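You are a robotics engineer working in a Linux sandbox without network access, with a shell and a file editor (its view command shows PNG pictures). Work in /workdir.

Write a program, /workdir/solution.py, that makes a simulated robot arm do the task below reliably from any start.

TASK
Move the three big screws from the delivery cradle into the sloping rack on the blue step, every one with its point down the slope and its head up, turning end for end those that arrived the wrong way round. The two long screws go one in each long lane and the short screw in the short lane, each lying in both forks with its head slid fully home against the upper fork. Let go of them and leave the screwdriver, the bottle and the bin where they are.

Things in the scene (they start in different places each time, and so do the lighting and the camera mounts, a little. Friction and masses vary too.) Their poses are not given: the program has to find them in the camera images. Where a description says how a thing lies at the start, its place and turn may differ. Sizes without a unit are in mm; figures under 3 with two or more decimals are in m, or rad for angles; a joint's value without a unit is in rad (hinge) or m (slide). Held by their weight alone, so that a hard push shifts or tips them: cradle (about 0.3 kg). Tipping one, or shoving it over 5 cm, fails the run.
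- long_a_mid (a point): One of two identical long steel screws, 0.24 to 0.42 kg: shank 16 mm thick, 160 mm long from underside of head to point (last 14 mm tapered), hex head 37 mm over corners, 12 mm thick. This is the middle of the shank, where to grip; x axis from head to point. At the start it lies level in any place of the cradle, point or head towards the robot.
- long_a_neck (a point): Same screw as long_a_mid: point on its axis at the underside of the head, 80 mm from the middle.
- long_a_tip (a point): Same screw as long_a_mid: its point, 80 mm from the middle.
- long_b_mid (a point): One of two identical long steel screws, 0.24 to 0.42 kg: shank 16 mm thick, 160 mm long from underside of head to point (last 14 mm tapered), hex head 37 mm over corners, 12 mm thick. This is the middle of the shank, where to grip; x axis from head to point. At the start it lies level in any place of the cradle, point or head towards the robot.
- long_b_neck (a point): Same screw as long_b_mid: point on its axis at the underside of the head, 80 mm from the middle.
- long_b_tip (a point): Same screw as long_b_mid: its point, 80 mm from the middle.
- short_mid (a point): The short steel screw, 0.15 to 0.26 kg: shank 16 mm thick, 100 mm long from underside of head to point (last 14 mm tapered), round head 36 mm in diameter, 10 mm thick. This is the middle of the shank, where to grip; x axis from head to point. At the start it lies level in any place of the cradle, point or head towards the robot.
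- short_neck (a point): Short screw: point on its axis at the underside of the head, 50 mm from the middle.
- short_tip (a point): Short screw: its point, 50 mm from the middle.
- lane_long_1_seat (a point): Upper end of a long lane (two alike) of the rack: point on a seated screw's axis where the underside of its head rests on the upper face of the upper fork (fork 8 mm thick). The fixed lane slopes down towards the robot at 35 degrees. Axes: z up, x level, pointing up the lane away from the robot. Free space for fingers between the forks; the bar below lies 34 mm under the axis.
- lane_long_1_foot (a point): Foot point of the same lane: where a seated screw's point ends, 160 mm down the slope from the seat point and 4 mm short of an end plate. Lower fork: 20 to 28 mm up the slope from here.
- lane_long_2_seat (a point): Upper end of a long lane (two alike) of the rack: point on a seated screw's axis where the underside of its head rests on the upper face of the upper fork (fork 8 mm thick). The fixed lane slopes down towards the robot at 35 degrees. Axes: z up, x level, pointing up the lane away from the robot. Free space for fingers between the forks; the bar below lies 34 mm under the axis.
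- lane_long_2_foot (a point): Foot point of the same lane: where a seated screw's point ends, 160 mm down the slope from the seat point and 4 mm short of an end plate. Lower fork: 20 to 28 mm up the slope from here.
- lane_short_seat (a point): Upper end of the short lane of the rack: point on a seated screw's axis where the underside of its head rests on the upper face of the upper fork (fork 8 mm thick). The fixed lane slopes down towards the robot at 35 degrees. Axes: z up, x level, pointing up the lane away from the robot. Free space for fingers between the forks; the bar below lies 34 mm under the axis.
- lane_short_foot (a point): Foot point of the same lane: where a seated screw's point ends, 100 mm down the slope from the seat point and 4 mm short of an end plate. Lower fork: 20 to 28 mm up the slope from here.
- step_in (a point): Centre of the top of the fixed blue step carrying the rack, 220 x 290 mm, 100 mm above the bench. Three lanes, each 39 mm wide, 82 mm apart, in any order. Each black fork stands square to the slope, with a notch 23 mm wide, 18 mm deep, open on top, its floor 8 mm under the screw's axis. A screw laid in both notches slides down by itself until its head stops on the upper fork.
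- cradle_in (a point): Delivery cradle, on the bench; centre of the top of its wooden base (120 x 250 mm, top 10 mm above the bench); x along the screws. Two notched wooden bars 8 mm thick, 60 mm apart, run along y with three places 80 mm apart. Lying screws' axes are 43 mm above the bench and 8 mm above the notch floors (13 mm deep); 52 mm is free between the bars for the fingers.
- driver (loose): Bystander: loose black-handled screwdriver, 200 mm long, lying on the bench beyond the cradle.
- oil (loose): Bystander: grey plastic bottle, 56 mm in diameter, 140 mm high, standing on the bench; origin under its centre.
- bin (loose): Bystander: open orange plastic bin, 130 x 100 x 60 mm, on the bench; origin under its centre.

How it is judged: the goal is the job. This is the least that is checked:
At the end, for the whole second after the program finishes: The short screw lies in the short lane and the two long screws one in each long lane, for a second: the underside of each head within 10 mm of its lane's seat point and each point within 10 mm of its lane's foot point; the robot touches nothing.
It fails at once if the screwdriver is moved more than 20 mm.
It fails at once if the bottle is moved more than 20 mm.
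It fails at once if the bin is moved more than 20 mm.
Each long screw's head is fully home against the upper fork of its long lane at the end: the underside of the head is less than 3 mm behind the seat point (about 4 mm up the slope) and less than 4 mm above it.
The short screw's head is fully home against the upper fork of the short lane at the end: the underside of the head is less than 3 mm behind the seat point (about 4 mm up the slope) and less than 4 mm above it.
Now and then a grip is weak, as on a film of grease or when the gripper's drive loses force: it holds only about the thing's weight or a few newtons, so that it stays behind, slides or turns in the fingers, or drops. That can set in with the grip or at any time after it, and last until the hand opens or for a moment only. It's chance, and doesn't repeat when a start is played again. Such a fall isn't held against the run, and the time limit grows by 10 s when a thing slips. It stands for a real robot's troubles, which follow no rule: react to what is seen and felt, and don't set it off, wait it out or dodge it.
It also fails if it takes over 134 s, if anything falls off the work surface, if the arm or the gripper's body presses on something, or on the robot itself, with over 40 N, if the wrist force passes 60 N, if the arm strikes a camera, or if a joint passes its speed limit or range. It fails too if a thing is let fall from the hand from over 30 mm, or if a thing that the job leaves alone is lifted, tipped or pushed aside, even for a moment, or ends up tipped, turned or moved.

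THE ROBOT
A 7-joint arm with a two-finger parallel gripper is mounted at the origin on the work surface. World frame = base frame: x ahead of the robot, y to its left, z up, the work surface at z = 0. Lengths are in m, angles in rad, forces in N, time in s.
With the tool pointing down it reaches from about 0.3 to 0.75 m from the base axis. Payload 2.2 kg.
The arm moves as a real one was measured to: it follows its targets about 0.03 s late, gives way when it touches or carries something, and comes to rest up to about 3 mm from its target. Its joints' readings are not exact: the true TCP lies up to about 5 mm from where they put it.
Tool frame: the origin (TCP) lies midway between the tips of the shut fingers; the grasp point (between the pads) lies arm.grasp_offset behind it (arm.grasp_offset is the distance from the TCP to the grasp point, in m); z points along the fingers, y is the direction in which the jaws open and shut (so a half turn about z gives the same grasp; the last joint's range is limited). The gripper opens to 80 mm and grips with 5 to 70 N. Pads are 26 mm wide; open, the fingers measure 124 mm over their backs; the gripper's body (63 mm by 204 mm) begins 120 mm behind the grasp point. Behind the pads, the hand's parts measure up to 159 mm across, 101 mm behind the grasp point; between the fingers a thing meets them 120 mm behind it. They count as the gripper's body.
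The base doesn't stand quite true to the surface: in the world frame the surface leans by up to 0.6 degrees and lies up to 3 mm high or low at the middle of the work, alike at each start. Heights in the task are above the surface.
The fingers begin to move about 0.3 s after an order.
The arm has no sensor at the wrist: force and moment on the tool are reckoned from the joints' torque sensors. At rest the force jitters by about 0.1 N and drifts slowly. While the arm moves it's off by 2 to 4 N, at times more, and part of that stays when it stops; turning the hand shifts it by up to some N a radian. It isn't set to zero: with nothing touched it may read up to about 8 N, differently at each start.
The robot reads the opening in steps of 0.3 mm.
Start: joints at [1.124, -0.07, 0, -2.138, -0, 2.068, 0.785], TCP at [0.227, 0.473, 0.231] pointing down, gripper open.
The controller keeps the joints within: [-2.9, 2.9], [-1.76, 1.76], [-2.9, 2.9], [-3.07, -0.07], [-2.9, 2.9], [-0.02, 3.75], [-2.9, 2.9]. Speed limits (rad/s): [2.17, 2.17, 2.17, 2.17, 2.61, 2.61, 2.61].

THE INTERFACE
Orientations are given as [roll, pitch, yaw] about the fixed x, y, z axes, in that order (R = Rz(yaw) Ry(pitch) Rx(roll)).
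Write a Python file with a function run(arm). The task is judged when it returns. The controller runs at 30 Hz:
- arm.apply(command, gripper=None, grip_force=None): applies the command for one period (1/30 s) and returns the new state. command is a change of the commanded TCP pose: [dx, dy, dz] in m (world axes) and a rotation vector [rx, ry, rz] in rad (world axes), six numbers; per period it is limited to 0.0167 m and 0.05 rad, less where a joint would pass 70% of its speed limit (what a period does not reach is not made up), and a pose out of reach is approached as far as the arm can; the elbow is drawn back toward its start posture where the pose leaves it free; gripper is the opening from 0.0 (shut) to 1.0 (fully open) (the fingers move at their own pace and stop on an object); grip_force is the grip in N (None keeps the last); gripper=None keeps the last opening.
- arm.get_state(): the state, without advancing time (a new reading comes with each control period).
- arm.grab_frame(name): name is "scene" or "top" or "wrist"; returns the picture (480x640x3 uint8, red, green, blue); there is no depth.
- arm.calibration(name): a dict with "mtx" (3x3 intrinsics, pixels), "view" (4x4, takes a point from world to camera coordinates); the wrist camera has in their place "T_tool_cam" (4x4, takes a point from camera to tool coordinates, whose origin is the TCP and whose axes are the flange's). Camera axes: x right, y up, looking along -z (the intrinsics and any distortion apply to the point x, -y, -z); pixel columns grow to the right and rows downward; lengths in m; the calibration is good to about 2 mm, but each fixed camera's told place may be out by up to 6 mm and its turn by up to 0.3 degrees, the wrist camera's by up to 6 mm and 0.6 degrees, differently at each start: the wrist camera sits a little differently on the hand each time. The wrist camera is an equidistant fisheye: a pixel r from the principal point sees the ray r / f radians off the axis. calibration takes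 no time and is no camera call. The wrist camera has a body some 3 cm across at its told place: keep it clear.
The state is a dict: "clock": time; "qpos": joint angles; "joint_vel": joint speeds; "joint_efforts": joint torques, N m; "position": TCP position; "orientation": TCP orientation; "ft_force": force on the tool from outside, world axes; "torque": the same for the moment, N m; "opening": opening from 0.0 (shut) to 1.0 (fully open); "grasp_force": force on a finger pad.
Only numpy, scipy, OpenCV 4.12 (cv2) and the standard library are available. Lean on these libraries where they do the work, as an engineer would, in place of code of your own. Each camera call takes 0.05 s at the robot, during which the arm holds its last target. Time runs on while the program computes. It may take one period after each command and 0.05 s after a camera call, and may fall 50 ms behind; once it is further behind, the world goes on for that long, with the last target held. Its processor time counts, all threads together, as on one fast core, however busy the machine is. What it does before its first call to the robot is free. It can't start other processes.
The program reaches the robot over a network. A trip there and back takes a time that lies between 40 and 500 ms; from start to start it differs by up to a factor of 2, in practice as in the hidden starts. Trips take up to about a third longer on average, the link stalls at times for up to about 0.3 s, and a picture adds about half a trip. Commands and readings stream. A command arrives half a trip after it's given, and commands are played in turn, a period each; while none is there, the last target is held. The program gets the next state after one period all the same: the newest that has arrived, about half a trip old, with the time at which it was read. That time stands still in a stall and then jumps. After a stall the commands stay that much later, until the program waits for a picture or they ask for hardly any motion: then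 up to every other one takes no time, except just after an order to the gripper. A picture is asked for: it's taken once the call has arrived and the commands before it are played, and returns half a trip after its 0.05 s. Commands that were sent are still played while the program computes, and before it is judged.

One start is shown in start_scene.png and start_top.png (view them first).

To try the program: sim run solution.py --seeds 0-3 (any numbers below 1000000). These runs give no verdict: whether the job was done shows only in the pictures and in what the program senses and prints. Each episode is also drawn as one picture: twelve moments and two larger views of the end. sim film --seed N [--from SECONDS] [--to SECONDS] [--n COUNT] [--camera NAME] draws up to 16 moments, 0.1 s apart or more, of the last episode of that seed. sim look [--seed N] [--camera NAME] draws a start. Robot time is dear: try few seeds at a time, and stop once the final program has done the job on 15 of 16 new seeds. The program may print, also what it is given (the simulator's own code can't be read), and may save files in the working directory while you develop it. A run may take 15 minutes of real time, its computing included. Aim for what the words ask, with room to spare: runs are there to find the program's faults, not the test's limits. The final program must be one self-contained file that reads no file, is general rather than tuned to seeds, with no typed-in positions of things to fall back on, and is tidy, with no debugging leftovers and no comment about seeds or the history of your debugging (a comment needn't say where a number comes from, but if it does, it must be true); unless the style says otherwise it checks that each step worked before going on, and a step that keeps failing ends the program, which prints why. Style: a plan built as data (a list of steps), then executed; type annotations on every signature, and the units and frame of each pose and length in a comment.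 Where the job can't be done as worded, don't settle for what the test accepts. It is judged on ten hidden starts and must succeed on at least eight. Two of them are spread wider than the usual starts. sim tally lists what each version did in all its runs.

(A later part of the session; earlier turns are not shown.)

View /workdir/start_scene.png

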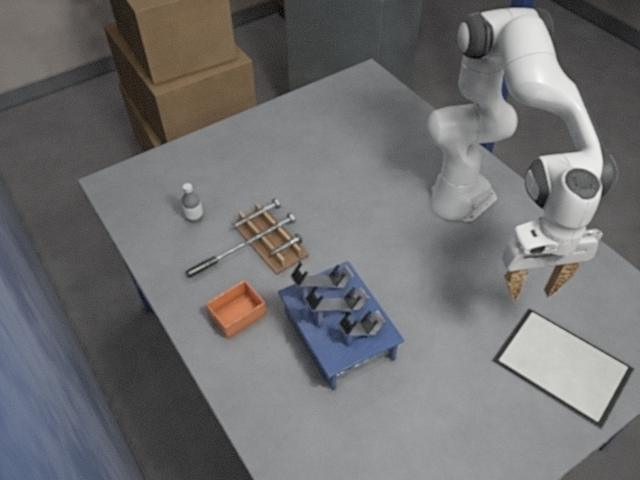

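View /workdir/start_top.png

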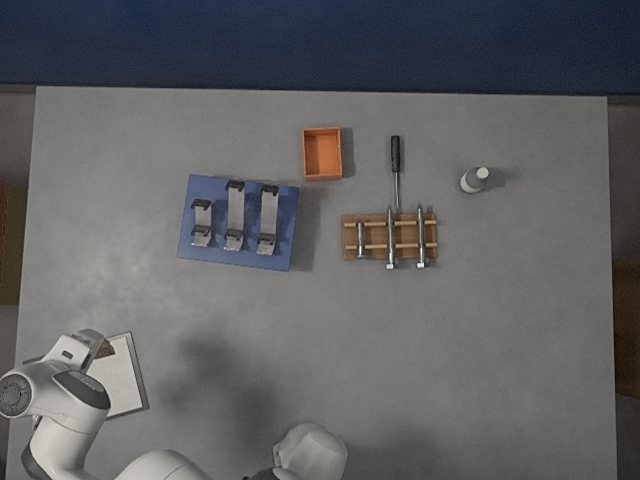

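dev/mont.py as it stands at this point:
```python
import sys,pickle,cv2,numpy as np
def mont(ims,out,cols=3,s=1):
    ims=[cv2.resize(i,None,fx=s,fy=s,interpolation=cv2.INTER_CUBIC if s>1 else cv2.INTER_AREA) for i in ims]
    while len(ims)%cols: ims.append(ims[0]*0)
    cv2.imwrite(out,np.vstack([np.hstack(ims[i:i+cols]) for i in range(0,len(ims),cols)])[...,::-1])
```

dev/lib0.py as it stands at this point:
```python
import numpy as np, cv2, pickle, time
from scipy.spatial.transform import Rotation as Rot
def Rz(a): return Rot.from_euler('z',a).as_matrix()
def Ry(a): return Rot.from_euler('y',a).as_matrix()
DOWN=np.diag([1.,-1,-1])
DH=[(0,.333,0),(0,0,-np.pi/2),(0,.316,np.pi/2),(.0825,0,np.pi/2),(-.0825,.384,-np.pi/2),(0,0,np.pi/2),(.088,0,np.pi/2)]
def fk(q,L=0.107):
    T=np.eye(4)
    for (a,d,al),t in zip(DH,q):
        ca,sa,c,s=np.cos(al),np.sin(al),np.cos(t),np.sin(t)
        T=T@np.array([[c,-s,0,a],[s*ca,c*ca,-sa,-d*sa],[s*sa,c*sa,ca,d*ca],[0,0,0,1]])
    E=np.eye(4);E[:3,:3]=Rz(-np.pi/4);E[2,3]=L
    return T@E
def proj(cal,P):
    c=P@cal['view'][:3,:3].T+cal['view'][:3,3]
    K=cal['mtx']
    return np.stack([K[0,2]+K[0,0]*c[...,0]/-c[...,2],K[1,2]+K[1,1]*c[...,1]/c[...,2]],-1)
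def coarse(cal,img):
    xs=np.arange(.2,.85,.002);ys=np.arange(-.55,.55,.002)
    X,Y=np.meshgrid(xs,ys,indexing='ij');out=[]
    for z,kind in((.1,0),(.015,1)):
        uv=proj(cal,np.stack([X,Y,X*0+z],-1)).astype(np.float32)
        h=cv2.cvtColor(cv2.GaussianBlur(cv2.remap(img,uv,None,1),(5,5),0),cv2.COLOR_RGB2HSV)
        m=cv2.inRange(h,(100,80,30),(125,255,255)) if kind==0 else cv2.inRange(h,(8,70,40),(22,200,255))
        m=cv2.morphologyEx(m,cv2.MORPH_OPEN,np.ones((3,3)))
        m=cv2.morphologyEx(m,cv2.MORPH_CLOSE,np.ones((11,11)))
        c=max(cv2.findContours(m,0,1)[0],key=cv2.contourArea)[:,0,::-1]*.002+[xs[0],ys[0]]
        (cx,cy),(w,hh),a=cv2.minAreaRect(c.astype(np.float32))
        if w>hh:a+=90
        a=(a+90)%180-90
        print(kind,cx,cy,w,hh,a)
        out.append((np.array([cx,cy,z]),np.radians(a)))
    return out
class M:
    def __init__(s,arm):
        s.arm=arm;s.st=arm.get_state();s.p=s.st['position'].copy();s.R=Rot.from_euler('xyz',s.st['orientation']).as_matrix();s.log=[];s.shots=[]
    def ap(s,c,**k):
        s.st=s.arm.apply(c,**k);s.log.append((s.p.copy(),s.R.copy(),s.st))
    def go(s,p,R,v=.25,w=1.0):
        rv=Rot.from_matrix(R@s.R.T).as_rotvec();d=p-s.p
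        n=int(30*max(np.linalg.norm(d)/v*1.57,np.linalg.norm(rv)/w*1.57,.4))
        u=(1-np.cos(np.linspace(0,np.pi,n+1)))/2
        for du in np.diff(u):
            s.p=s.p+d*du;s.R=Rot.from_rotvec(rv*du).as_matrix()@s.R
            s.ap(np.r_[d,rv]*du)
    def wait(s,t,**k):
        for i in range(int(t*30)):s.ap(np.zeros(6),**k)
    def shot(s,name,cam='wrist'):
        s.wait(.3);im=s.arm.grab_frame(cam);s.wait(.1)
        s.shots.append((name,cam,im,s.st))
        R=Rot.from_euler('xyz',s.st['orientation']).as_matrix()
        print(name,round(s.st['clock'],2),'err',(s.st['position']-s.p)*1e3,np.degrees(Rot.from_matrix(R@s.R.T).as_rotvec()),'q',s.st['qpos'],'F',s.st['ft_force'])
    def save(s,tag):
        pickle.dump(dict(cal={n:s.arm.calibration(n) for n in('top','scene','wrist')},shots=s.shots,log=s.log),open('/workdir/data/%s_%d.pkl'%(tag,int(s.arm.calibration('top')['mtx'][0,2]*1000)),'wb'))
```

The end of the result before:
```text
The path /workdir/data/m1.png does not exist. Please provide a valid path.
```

```bash
cd /workdir; sed -i "s/int(s.arm.calibration('top')\['mtx'\]\[0,2\]\*1000)/int(abs(s.arm.calibration('top')['view'][1,3])*1e6)/" dev/lib0.py
python3 - <<'E'
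import sys,glob,os;sys.path.insert(0,'dev')
from mont import *
d=pickle.load(open('data/a_310300.pkl','rb'));S={s[0]:s[2] for s in d['shots']}
mont([S['cr90'][240:],S['lane_g'][240:]],'data/z.png',1,3)
mont([S['rack_v'][70:300,160:480],S['rack_v90'][70:300,180:500],S['rack_side'][80:310,170:490],S['rack_t'][150:380,160:480]],'data/z2.png',2,3)
E
cat dev/lib0.py - > dev/p2.py <<'E'
def run(arm):
    m=M(arm);m.shots.append(('top','top',arm.grab_frame('top'),m.st));m.shots.append(('start','wrist',arm.grab_frame('wrist'),m.st));m.save('f');print(arm.calibration('wrist')['T_tool_cam'][:3].round(4))
E
sim run dev/p2.py --seeds 1-10 | grep -v -e peaks -e drawn
```

View /workdir/data/z.png

View /workdir/data/z2.png

```text
seed 1: ran (2.27 s)
  printed:
    [[ 1.000e-04  9.704e-01  2.413e-01  7.100e-02]
     [ 1.000e+00 -0.000e+00 -4.000e-04  3.200e-03]
     [-4.000e-04  2.413e-01 -9.704e-01 -1.848e-01]]
seed 2: ran (2.11 s)
  printed:
    [[ 1.000e-04  9.704e-01  2.413e-01  7.100e-02]
     [ 1.000e+00 -0.000e+00 -4.000e-04  3.200e-03]
     [-4.000e-04  2.413e-01 -9.704e-01 -1.848e-01]]
seed 3: ran (2.43 s)
  printed:
    [[ 1.000e-04  9.704e-01  2.413e-01  7.100e-02]
     [ 1.000e+00 -0.000e+00 -4.000e-04  3.200e-03]
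     [-4.000e-04  2.413e-01 -9.704e-01 -1.848e-01]]
seed 4: ran (2.75 s)
  printed:
    [[ 1.000e-04  9.704e-01  2.413e-01  7.100e-02]
     [ 1.000e+00 -0.000e+00 -4.000e-04  3.200e-03]
     [-4.000e-04  2.413e-01 -9.704e-01 -1.848e-01]]
seed 5: ran (2.47 s)
  printed:
    [[ 1.000e-04  9.704e-01  2.413e-01  7.100e-02]
     [ 1.000e+00 -0.000e+00 -4.000e-04  3.200e-03]
     [-4.000e-04  2.413e-01 -9.704e-01 -1.848e-01]]
seed 6: ran (2.66 s)
  printed:
    [[ 1.000e-04  9.704e-01  2.413e-01  7.100e-02]
     [ 1.000e+00 -0.000e+00 -4.000e-04  3.200e-03]
     [-4.000e-04  2.413e-01 -9.704e-01 -1.848e-01]]
seed 7: ran (2.26 s)
  printed:
    [[ 1.000e-04  9.704e-01  2.413e-01  7.100e-02]
     [ 1.000e+00 -0.000e+00 -4.000e-04  3.200e-03]
     [-4.000e-04  2.413e-01 -9.704e-01 -1.848e-01]]
seed 8: ran (2.38 s)
  printed:
    [[ 1.000e-04  9.704e-01  2.413e-01  7.100e-02]
     [ 1.000e+00 -0.000e+00 -4.000e-04  3.200e-03]
     [-4.000e-04  2.413e-01 -9.704e-01 -1.848e-01]]
seed 9: ran (2.27 s)
  printed:
    [[ 1.000e-04  9.704e-01  2.413e-01  7.100e-02]
     [ 1.000e+00 -0.000e+00 -4.000e-04  3.200e-03]
     [-4.000e-04  2.413e-01 -9.704e-01 -1.848e-01]]
seed 10: ran (2.71 s)
  printed:
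    [[ 1.000e-04  9.704e-01  2.413e-01  7.100e-02]
     [ 1.000e+00 -0.000e+00 -4.000e-04  3.200e-03]
     [-4.000e-04  2.413e-01 -9.704e-01 -1.848e-01]]
10 run
```

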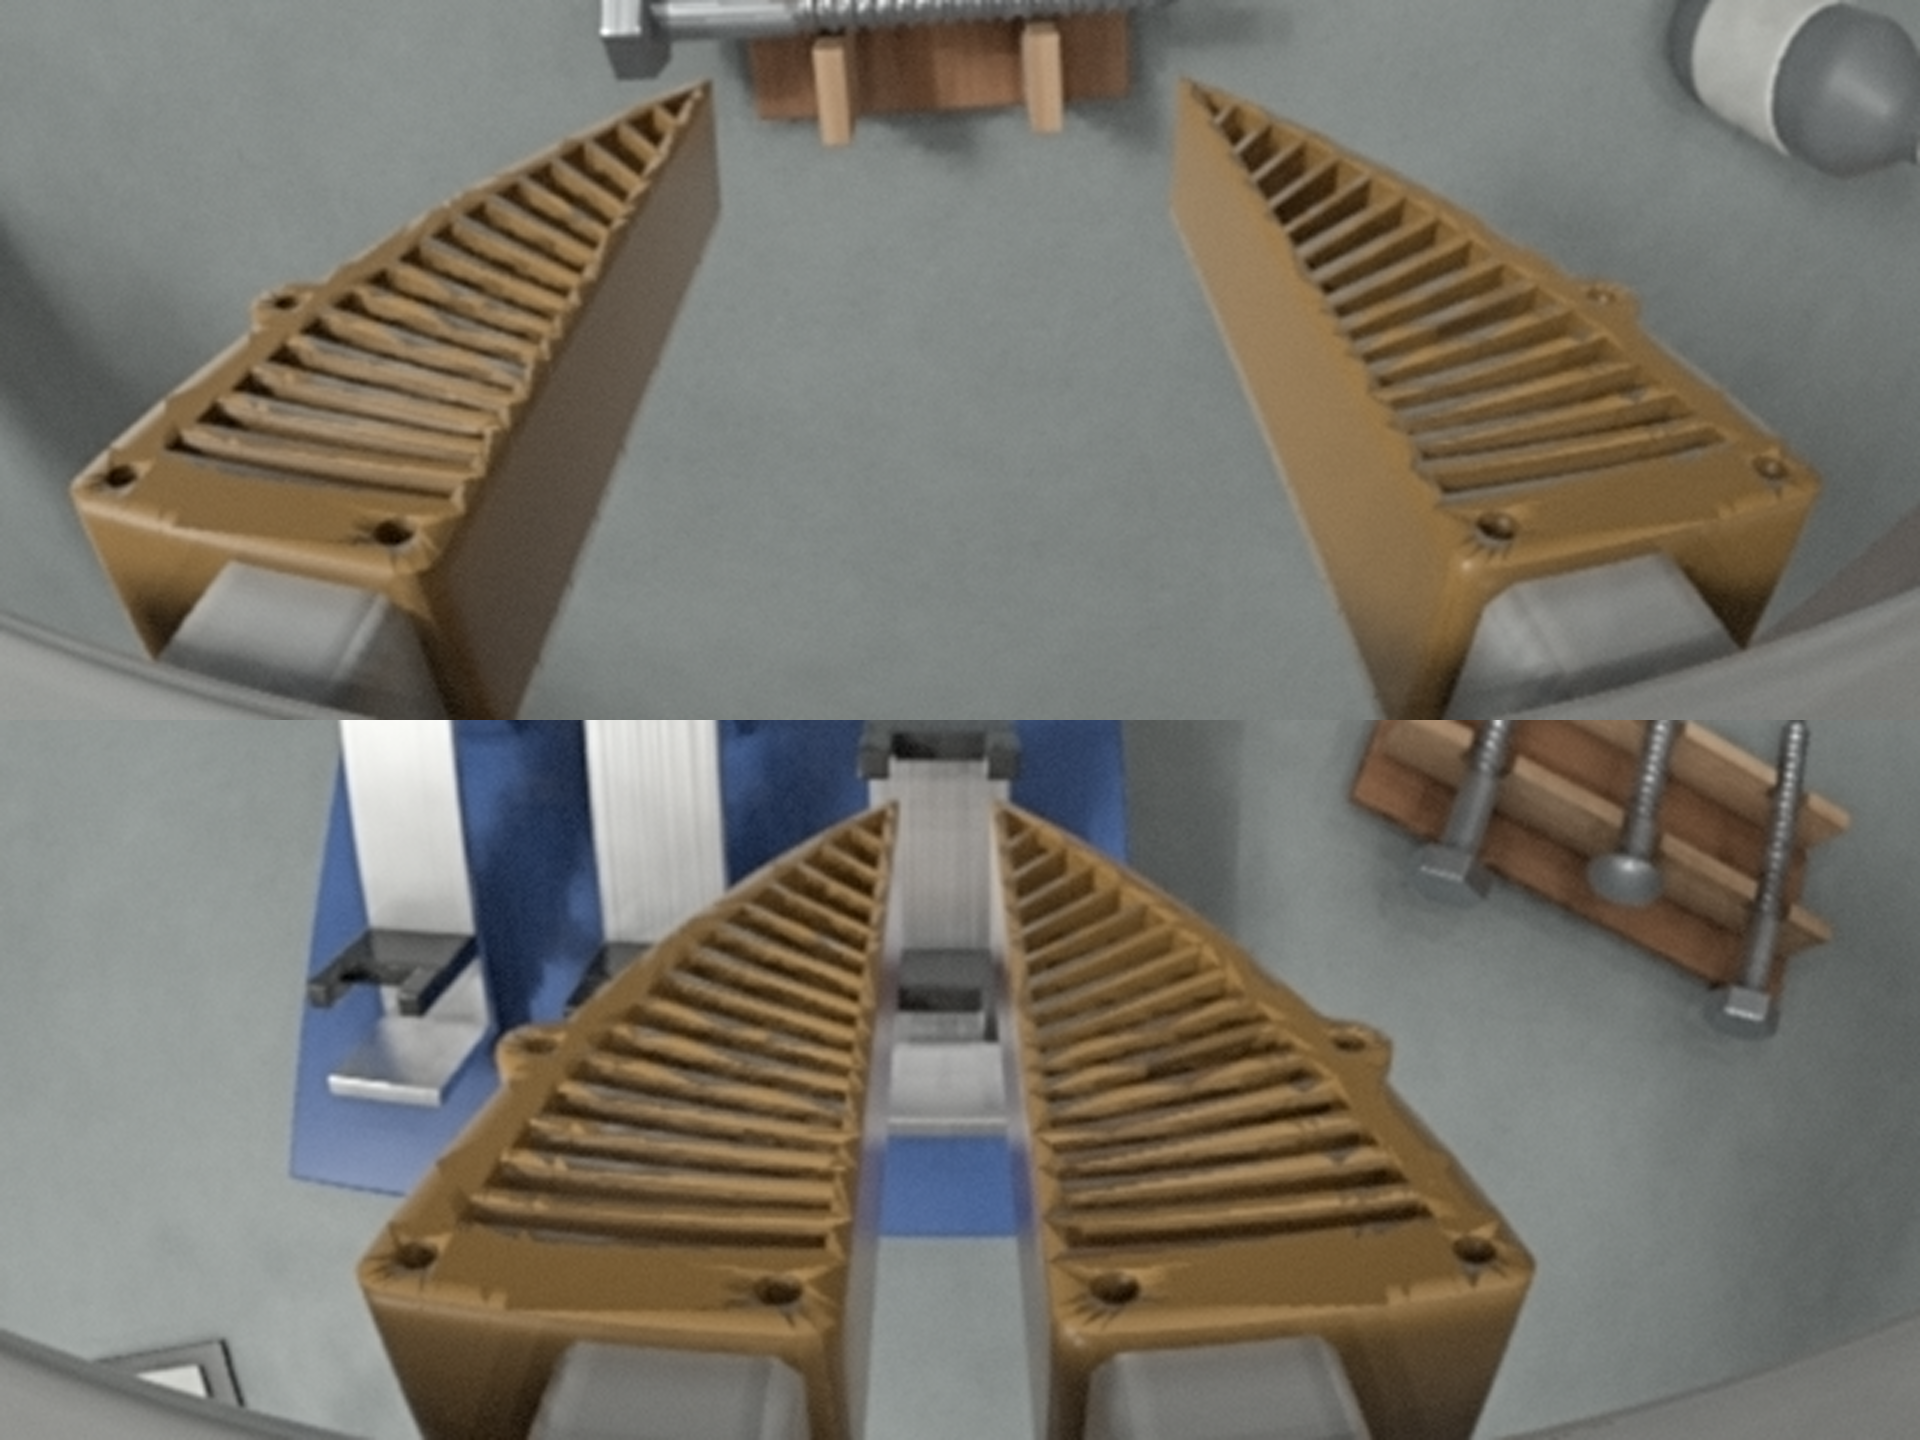

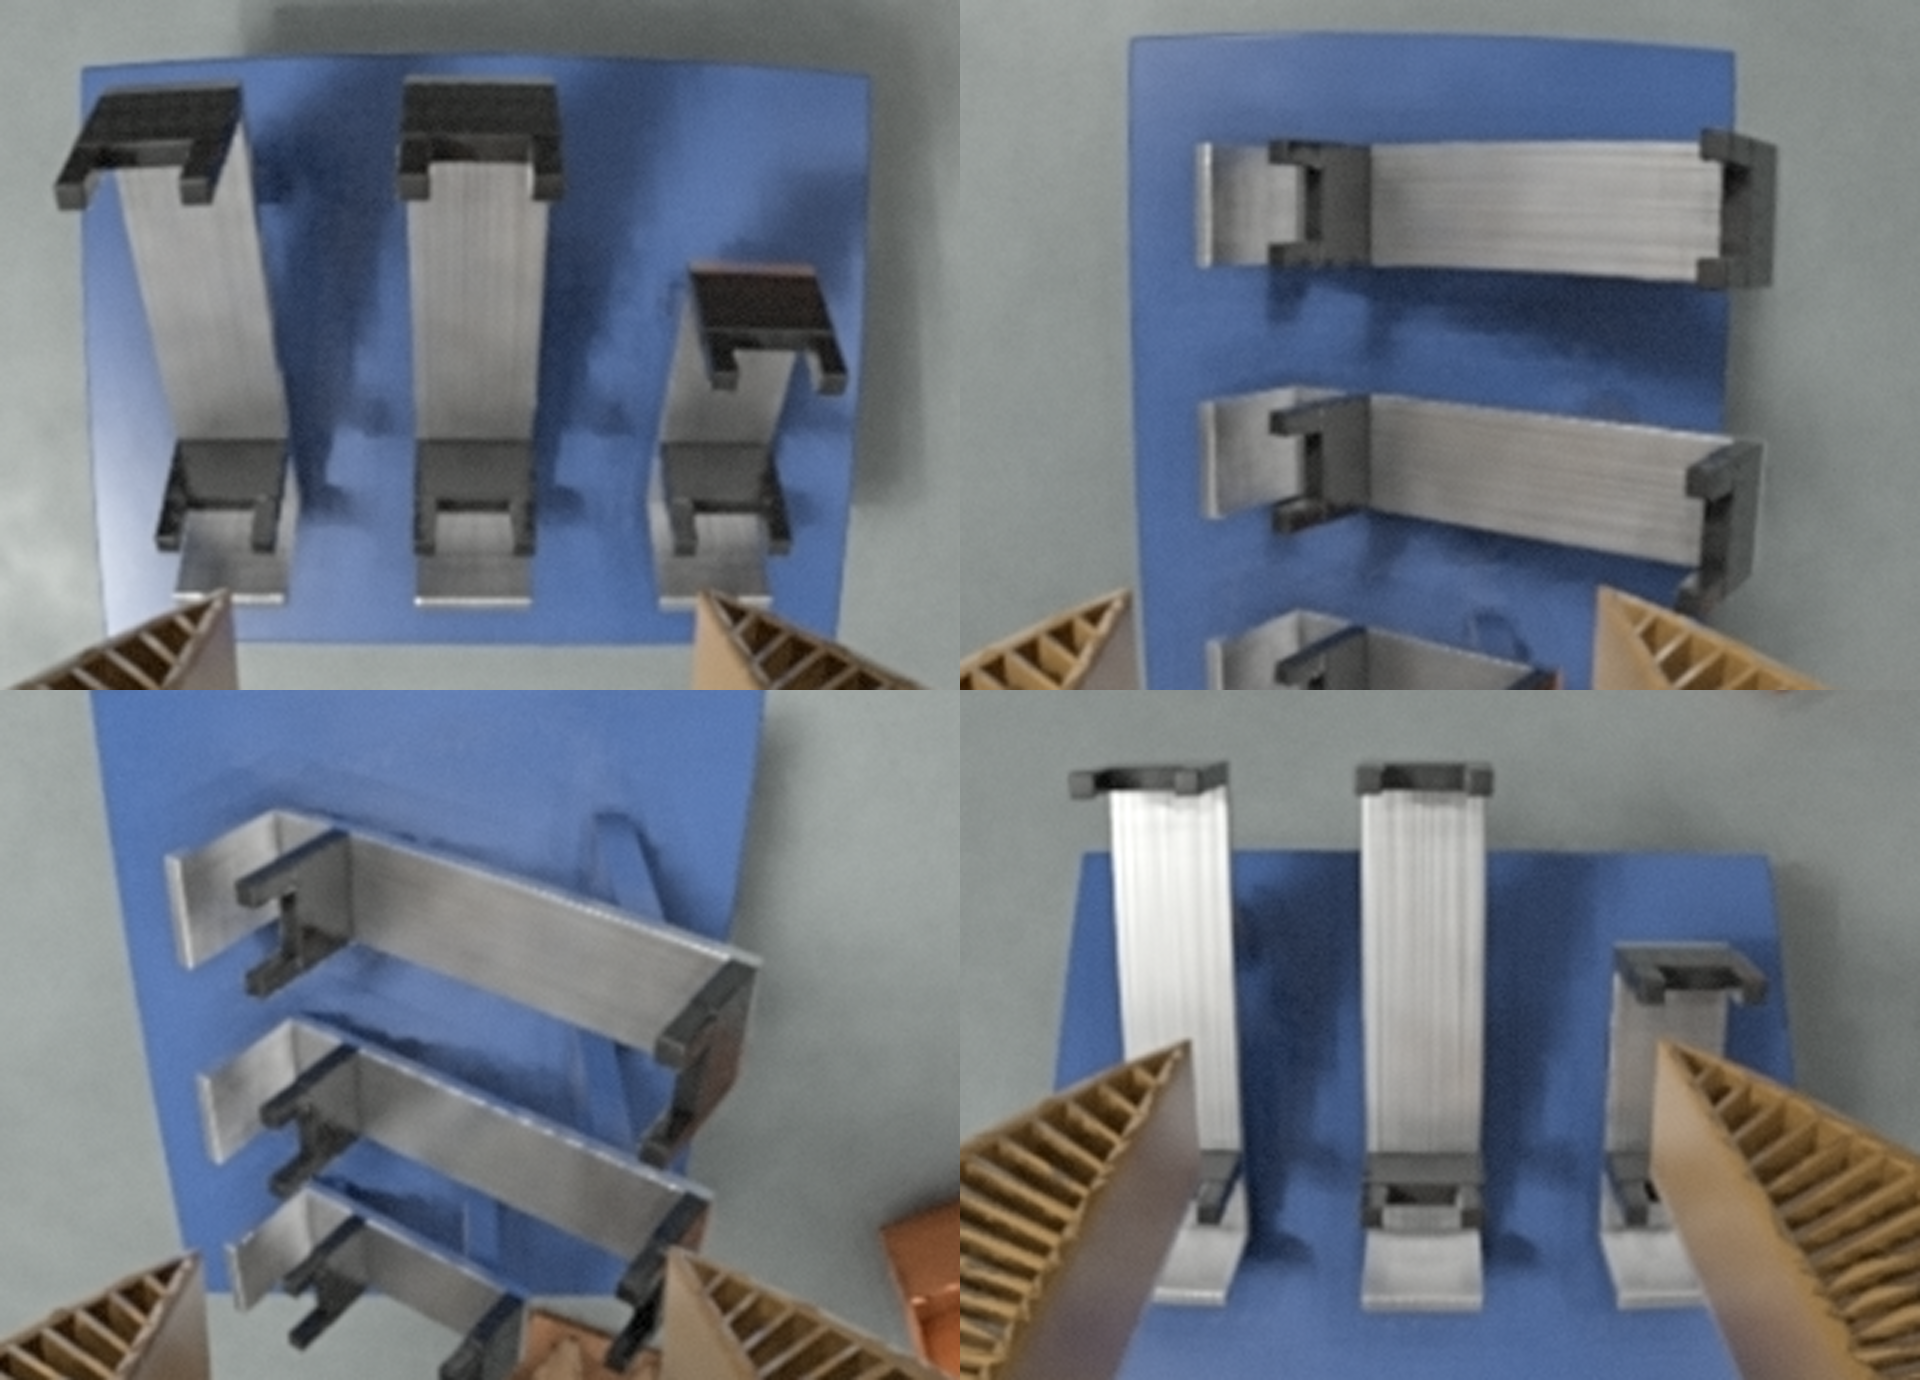

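```bash
cd /workdir; cat > dev/vis0.py <<'E'
import numpy as np, cv2, pickle, glob, os
from scipy.spatial.transform import Rotation as Rot
from scipy.optimize import least_squares
from scipy.ndimage import map_coordinates
np.set_printoptions(precision=2,suppress=True,linewidth=150)
def T(p=(0,0,0),r=(0,0,0)):
    M=np.eye(4);M[:3,:3]=Rot.from_rotvec(r).as_matrix();M[:3,3]=p;return M
def tf(M,P): return P@M[:3,:3].T+M[:3,3]
def tool(st):
    M=np.eye(4);M[:3,:3]=Rot.from_euler('xyz',st['orientation']).as_matrix();M[:3,3]=st['position'];return M
FL=np.diag([1.,-1,-1,1])
def fish(K,c):
    r=np.hypot(c[...,0],c[...,1])+1e-12
    return K[:2,2]+K[0,0]*c[...,:2]*(np.arctan2(r,c[...,2])/r)[...,None]
def ray(K,uv):
    d=(np.array(uv,float)-K[:2,2])/K[0,0];r=np.linalg.norm(d,axis=-1,keepdims=True)
    return np.concatenate([d/r*np.sin(r),np.cos(r)],-1)
def search(F,uv,n,rad):
    o=np.arange(-rad-1.5,rad+1.6,.5)
    g=uv[:,None]+o[None,:,None]*n[:,None]
    v=map_coordinates(F,[g[...,1],g[...,0]],order=1,mode='nearest')
    d=v[:,4:]-v[:,:-4];o=o[2:-2]
    k=d[:,1:-1].argmax(1)+1;i=np.arange(len(k));a,b,c=d[i,k-1],d[i,k],d[i,k+1]
    return o[k]+.25*np.clip((a-c)/(a-2*b+c-1e-9),-1,1),b
E
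cat > dev/fing.py <<'E'
import sys;sys.path.insert(0,'dev')
from vis0 import *;from mont import mont
D=[pickle.load(open(f,'rb')) for f in sorted(glob.glob('data/f_*'))]
a=pickle.load(open('data/a_310300.pkl','rb'))
K=a['cal']['wrist']['mtx'];T0=a['cal']['wrist']['T_tool_cam']@FL
S=[(i,d['shots'][1]) for i,d in enumerate(D)]+[(len(D),s) for s in a['shots'] if s[0] in('cr90','cr180','lane_g','lane_0')]
# initial guess from pixels
for uv,x in(((394,267),.013),((391,309),-.013),((605,402),.013),((582,455),-.013),((457,475),-.013),((520,327),.013)):
    d=T0[:3,:3]@ray(K,uv);print(uv,(T0[:3,3]+d*(x-T0[0,3])/d[0])*1e3)
def edges(g,p):
    h=.013;y0,z1,y1,z2,y2,yi,yi2=p*1e-3
    E=[((-h,yi2,-.075),(-h,yi,-.003),14),((-h+.002,yi,0),(h-.002,yi,0),6),((h,y0,-.004),(h,y1,-.05),14),((h,(y1+.35*(y2-y1)),-.066),(h,y2,-.085),8),((h-.003,z1,z2),(0,z1,z2),6)]
    P=[];Dr=[]
    for sg in(1,-1):
        for A,B,n in E:
            q=(np.linspace(A,B,n)+[0,g,0])*[1,sg,1];P.append(q);Dr.append(np.tile((q[-1]-q[0])*sg,(n,1)))
    return np.vstack(P),np.vstack(Dr)
p=np.array([2,30,16,-90,27,0,0.]);X=np.zeros((len(D)+1,6))
def pr(x,P): return fish(K,tf(np.linalg.inv(T0@T(x[:3]*1e-3,np.radians(x[3:]))),P))
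for rad in(16,12,8,5,3,3):
    obs=[];ims=[]
    for i,s in S:
        im=s[2].astype(np.float32);F=cv2.GaussianBlur(im[...,0]-im[...,2],(0,0),1)
        g=s[3]['opening']*.04;P,Dr=edges(g,p);uv=pr(X[i],P);t=pr(X[i],P+.01*Dr)-uv;n=t[:,::-1]*[-1,1];n/=np.linalg.norm(n,axis=1)[:,None]
        o,b=search(F,uv,n,rad);ok=(b>4)&(uv[:,1]<470);obs.append((i,g,uv+o[:,None]*n,n,ok))
        v=cv2.resize(s[2],None,fx=2,fy=2)
        for q in uv:cv2.circle(v,tuple(np.int32(q*2+1)),1,(0,255,0),-1)
        for q in (uv+o[:,None]*n)[ok]:cv2.circle(v,tuple(np.int32(q*2+1)),1,(255,0,0),-1)
        ims.append(v[480:])
    def res(z):
        XX=z[7:].reshape(-1,6)
        return np.concatenate([((pr(XX[i],edges(g,z[:7])[0])-q)*n).sum(1)[ok] for i,g,q,n,ok in obs]+[(XX/[3,3,3,.4,.4,.4]).ravel()])
    r=least_squares(res,np.r_[p,X.ravel()],loss='soft_l1',f_scale=.7);p=r.x[:7];X=r.x[7:].reshape(-1,6);print(rad,p,np.median(abs(r.fun)))
print(X,X.mean(0))
mont(ims[:6]+ims[-4:],'data/z.png',2,.75)
E
python3 dev/fing.py
```

View /workdir/data/z.png

```text
(394, 267) [ 13.    39.72 -15.02]
(391, 309) [-13.    41.44  -6.85]
(605, 402) [  13.     75.98 -126.75]
(582, 455) [ -13.    82.9 -121.8]
(457, 475) [ -13.     41.26 -118.5 ]
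(520, 327) [ 13.    72.15 -81.42]
16 [  2.27  33.48  23.49 -85.94  35.46   0.52   0.35] 0.6589432859823066
12 [  4.58  39.1   26.04 -79.98  37.98   0.91   1.02] 0.4767933612391634
8 [  4.77  46.43  25.32 -69.88  38.56   0.89   0.94] 0.45597788293786534
5 [  5.21  42.71  25.93 -79.27  39.2    1.07   1.19] 0.3895876563875254
3 [  5.39  42.07  25.99 -82.05  39.18   1.18   1.25] 0.3788176803263578
3 [  5.45  40.61  26.06 -85.83  39.33   1.21   1.29] 0.36868067652769315
[[ 2.7  -3.71 -7.92 -0.1   0.36  0.03]
 [-0.87 -0.68 -2.97  0.07  0.18  0.03]
 [-2.85  3.91 -4.36 -0.04  0.21 -0.56]
 [ 2.51 -2.63 -4.22  0.02 -0.26 -0.37]
 [ 4.36 -3.51 -4.16 -0.04 -0.02  0.24]
 [ 1.85 -0.69 -3.39  0.23 -0.16  0.18]
 [-0.2  -5.01 -3.55 -0.03 -0.35 -0.23]
 [-1.96 -2.08 -0.1   0.07  0.08  0.19]
 [-0.32  1.63 -9.61  0.01  0.09  0.24]
 [-2.67 -1.98 -2.72 -0.32 -0.01 -0.1 ]
 [-2.39 -4.54 -3.05 -0.06  0.24  0.26]] [ 0.01 -1.75 -4.19 -0.02  0.03 -0.01]
```

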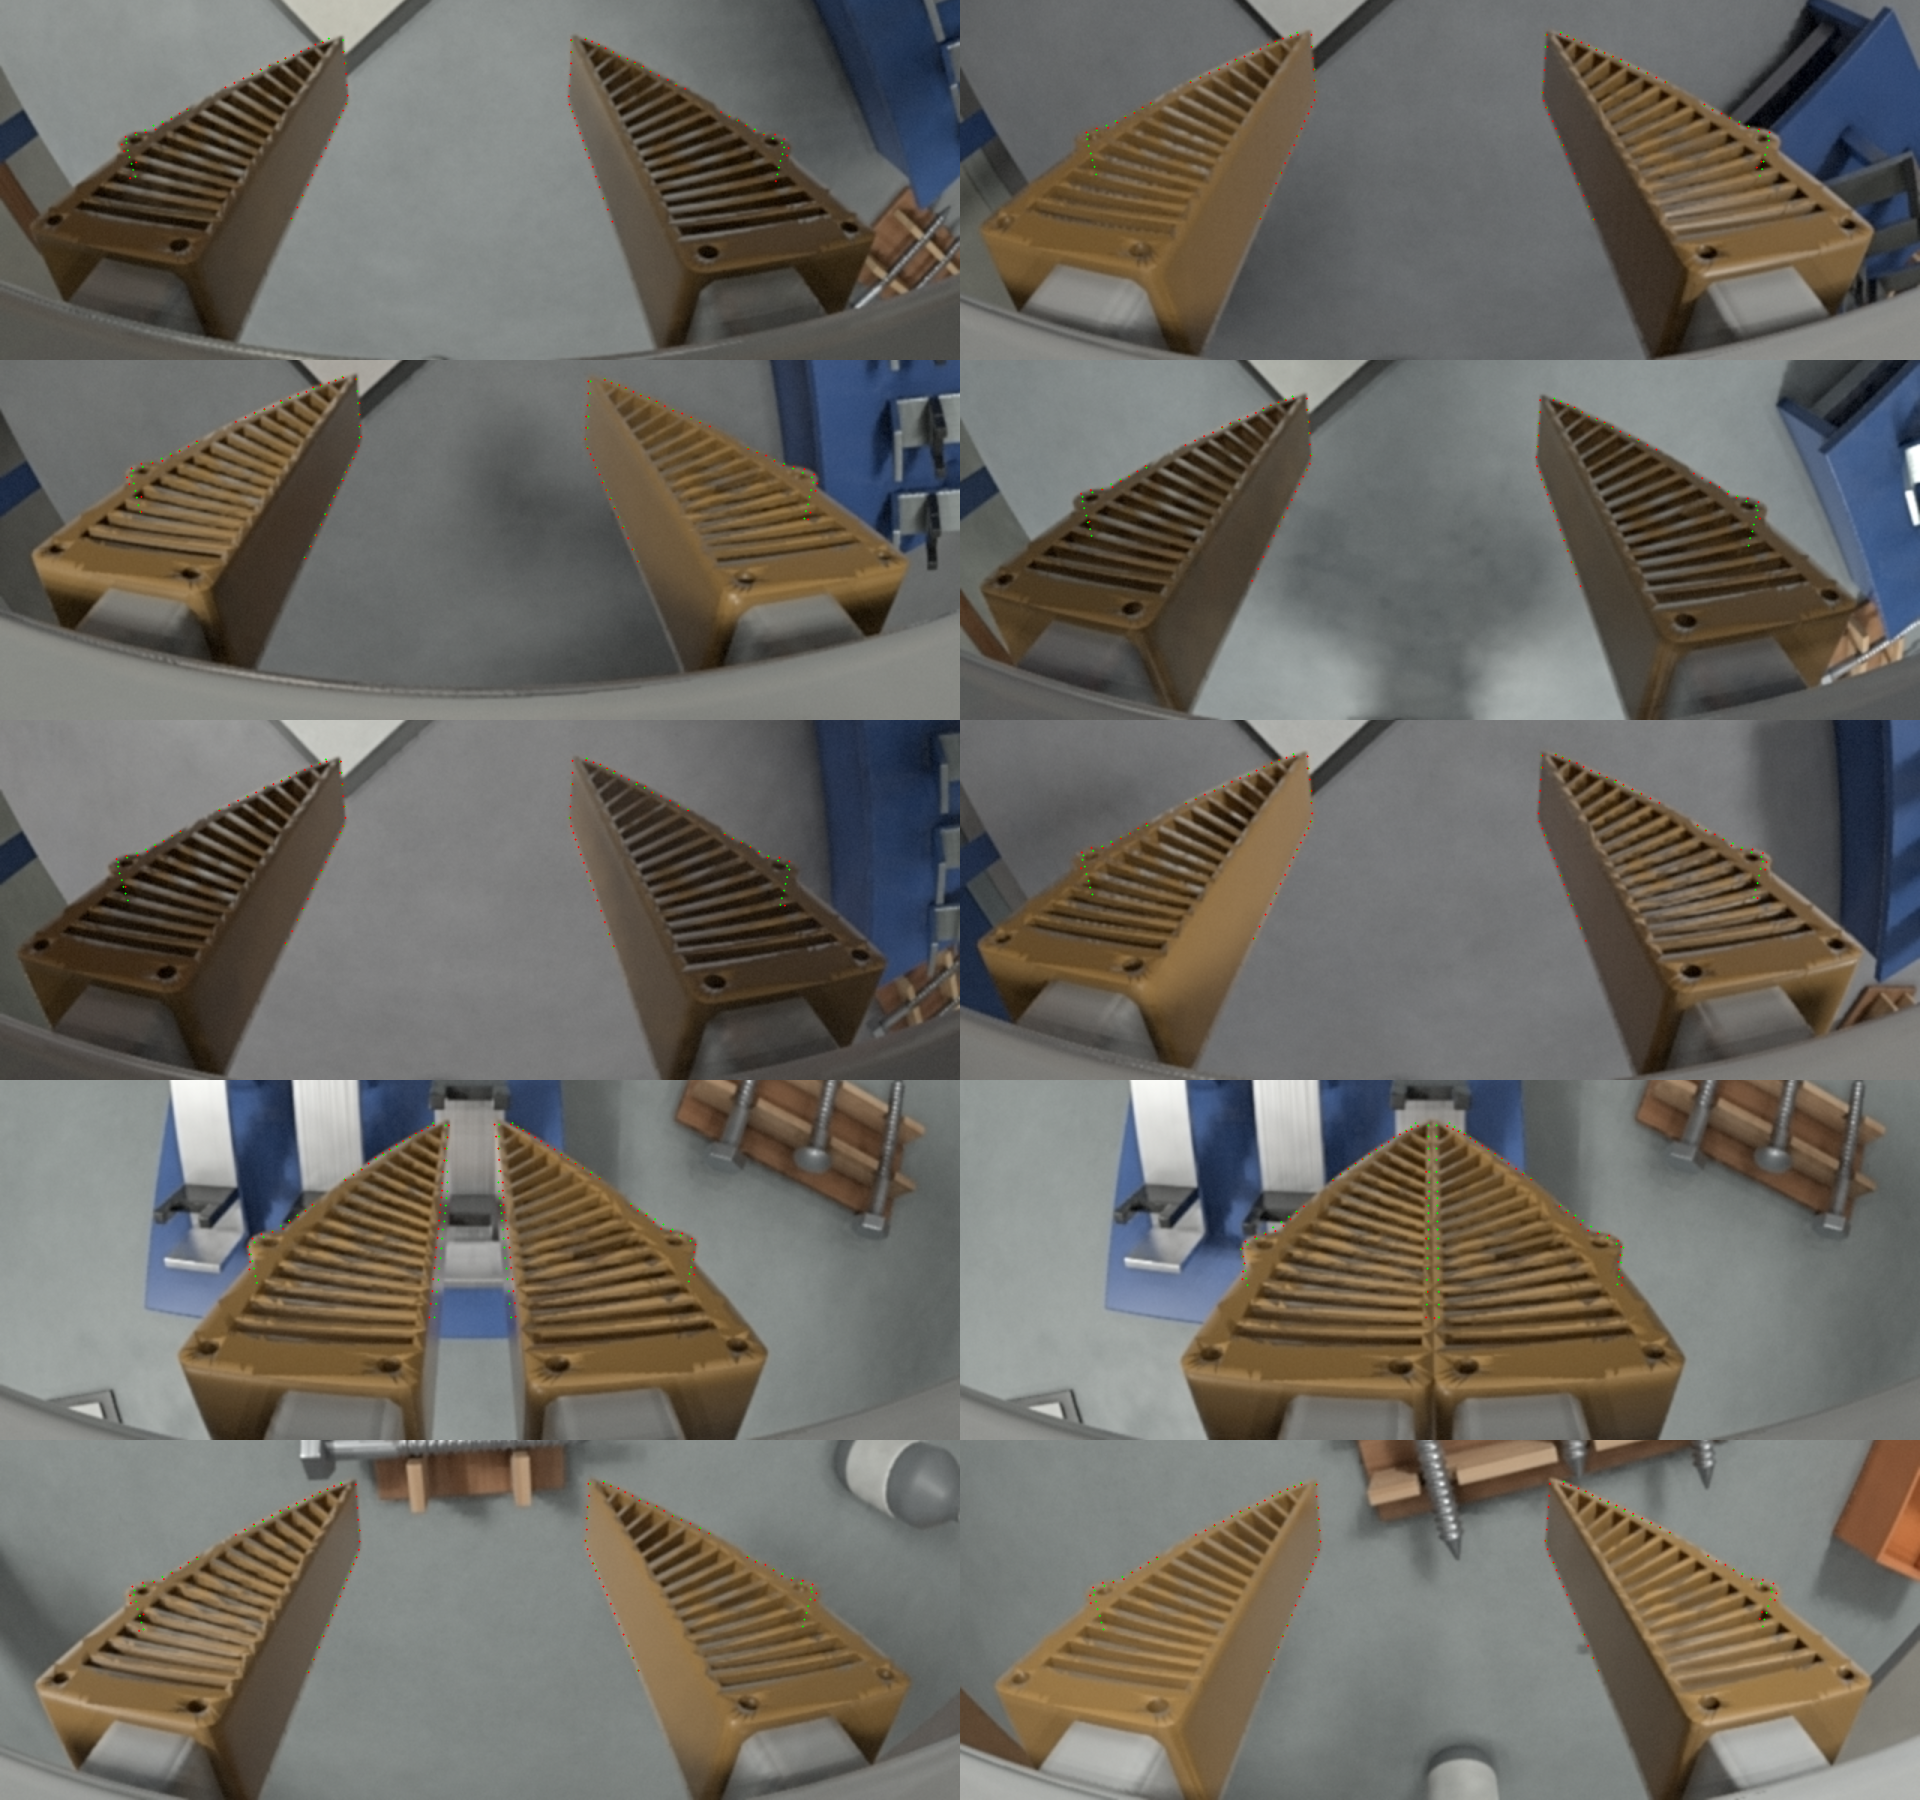

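```bash
cd /workdir; python3 - <<'E'
s=open('dev/fing.py').read()
a=s.index("    h=.013");b=s.index("    P=[];Dr")
s=s[:a]+'''    ht,hb,zt,yi,yi2,y0,y1,y2,y3,y4,z4=p*1e-3
    h=lambda z:ht+(hb-ht)*z/-.12
    E=[((-h(-.105),yi2,-.105),(-ht,yi,zt-.004),16),((-ht+.002,yi,zt),(ht-.003,yi,zt),6),((ht,y0,zt-.006),(h(-.07),y1,-.07),14),((h(-.095),y2,-.095),(hb,y3,-.12),8),((hb-.003,y4,z4),(-hb+.006,y4,z4),6)]
'''+s[b:]
s=s.replace("p=np.array([2,30,16,-90,27,0,0.])","p=np.array([12,13,-5,0,0,3,24,30,37,39,-123.]);p0=p.copy()").replace("[7:]","[11:]").replace("[:7]","[:11]").replace(".ravel()])\n    r=",".ravel(),XX.mean(0)*[10,10,10,100,100,100],(z[:11]-p0)/10])\n    r=")
s=s.replace("'cr180','lane_g','lane_0'","'cr180','lane_g'")
open('dev/fing.py','w').write(s)
E
python3 dev/fing.py
```

View /workdir/data/z.png

```text
(394, 267) [ 13.    39.72 -15.02]
(391, 309) [-13.    41.44  -6.85]
(605, 402) [  13.     75.98 -126.75]
(582, 455) [ -13.    82.9 -121.8]
(457, 475) [ -13.     41.26 -118.5 ]
(520, 327) [ 13.    72.15 -81.42]
16 [  15.35   14.8    11.68    2.78    2.65    1.89   32.98   37.71   40.43   38.05 -121.96] 0.42328018607953943
12 [  15.34   14.89   11.9     2.79    2.82    1.33   33.53   36.91   39.96   37.92 -121.85] 0.40576024175076125
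8 [  15.18   14.98   11.71    2.72    2.84    1.83   33.53   36.85   39.87   37.89 -121.9 ] 0.40075121960612115
5 [  15.17   14.98   11.77    2.72    2.84    1.77   33.57   36.86   39.88   37.94 -121.82] 0.40000252394670244
3 [  15.15   15.     11.81    2.72    2.86    1.85   33.58   36.86   39.87   37.91 -121.81] 0.39979343249879373
3 [  15.18   14.98   11.81    2.72    2.85    1.73   33.54   36.85   39.87   37.92 -121.81] 0.40448043300463055
[[ 3.34 -6.12 -3.58 -0.19  0.25  0.13]
 [-0.75 -2.98  2.52  0.07  0.16  0.1 ]
 [-2.26  1.88 -1.21 -0.01  0.11 -0.39]
 [ 2.98 -4.72  0.47  0.04 -0.29 -0.15]
 [ 4.78 -5.16  0.22  0.14 -0.02  0.47]
 [ 2.37 -2.7   1.18  0.31 -0.22  0.34]
 [-0.39 -7.25 -1.99 -0.1  -0.26 -0.24]
 [-2.05 -4.09  3.97  0.11  0.12  0.25]
 [-0.01 -0.3  -4.35  0.14  0.05  0.35]
 [-2.55 -4.6   1.59 -0.48 -0.08 -0.18]
 [-2.83 -6.53  0.9  -0.02  0.36  0.22]] [ 0.24 -3.87 -0.03  0.    0.02  0.08]
```

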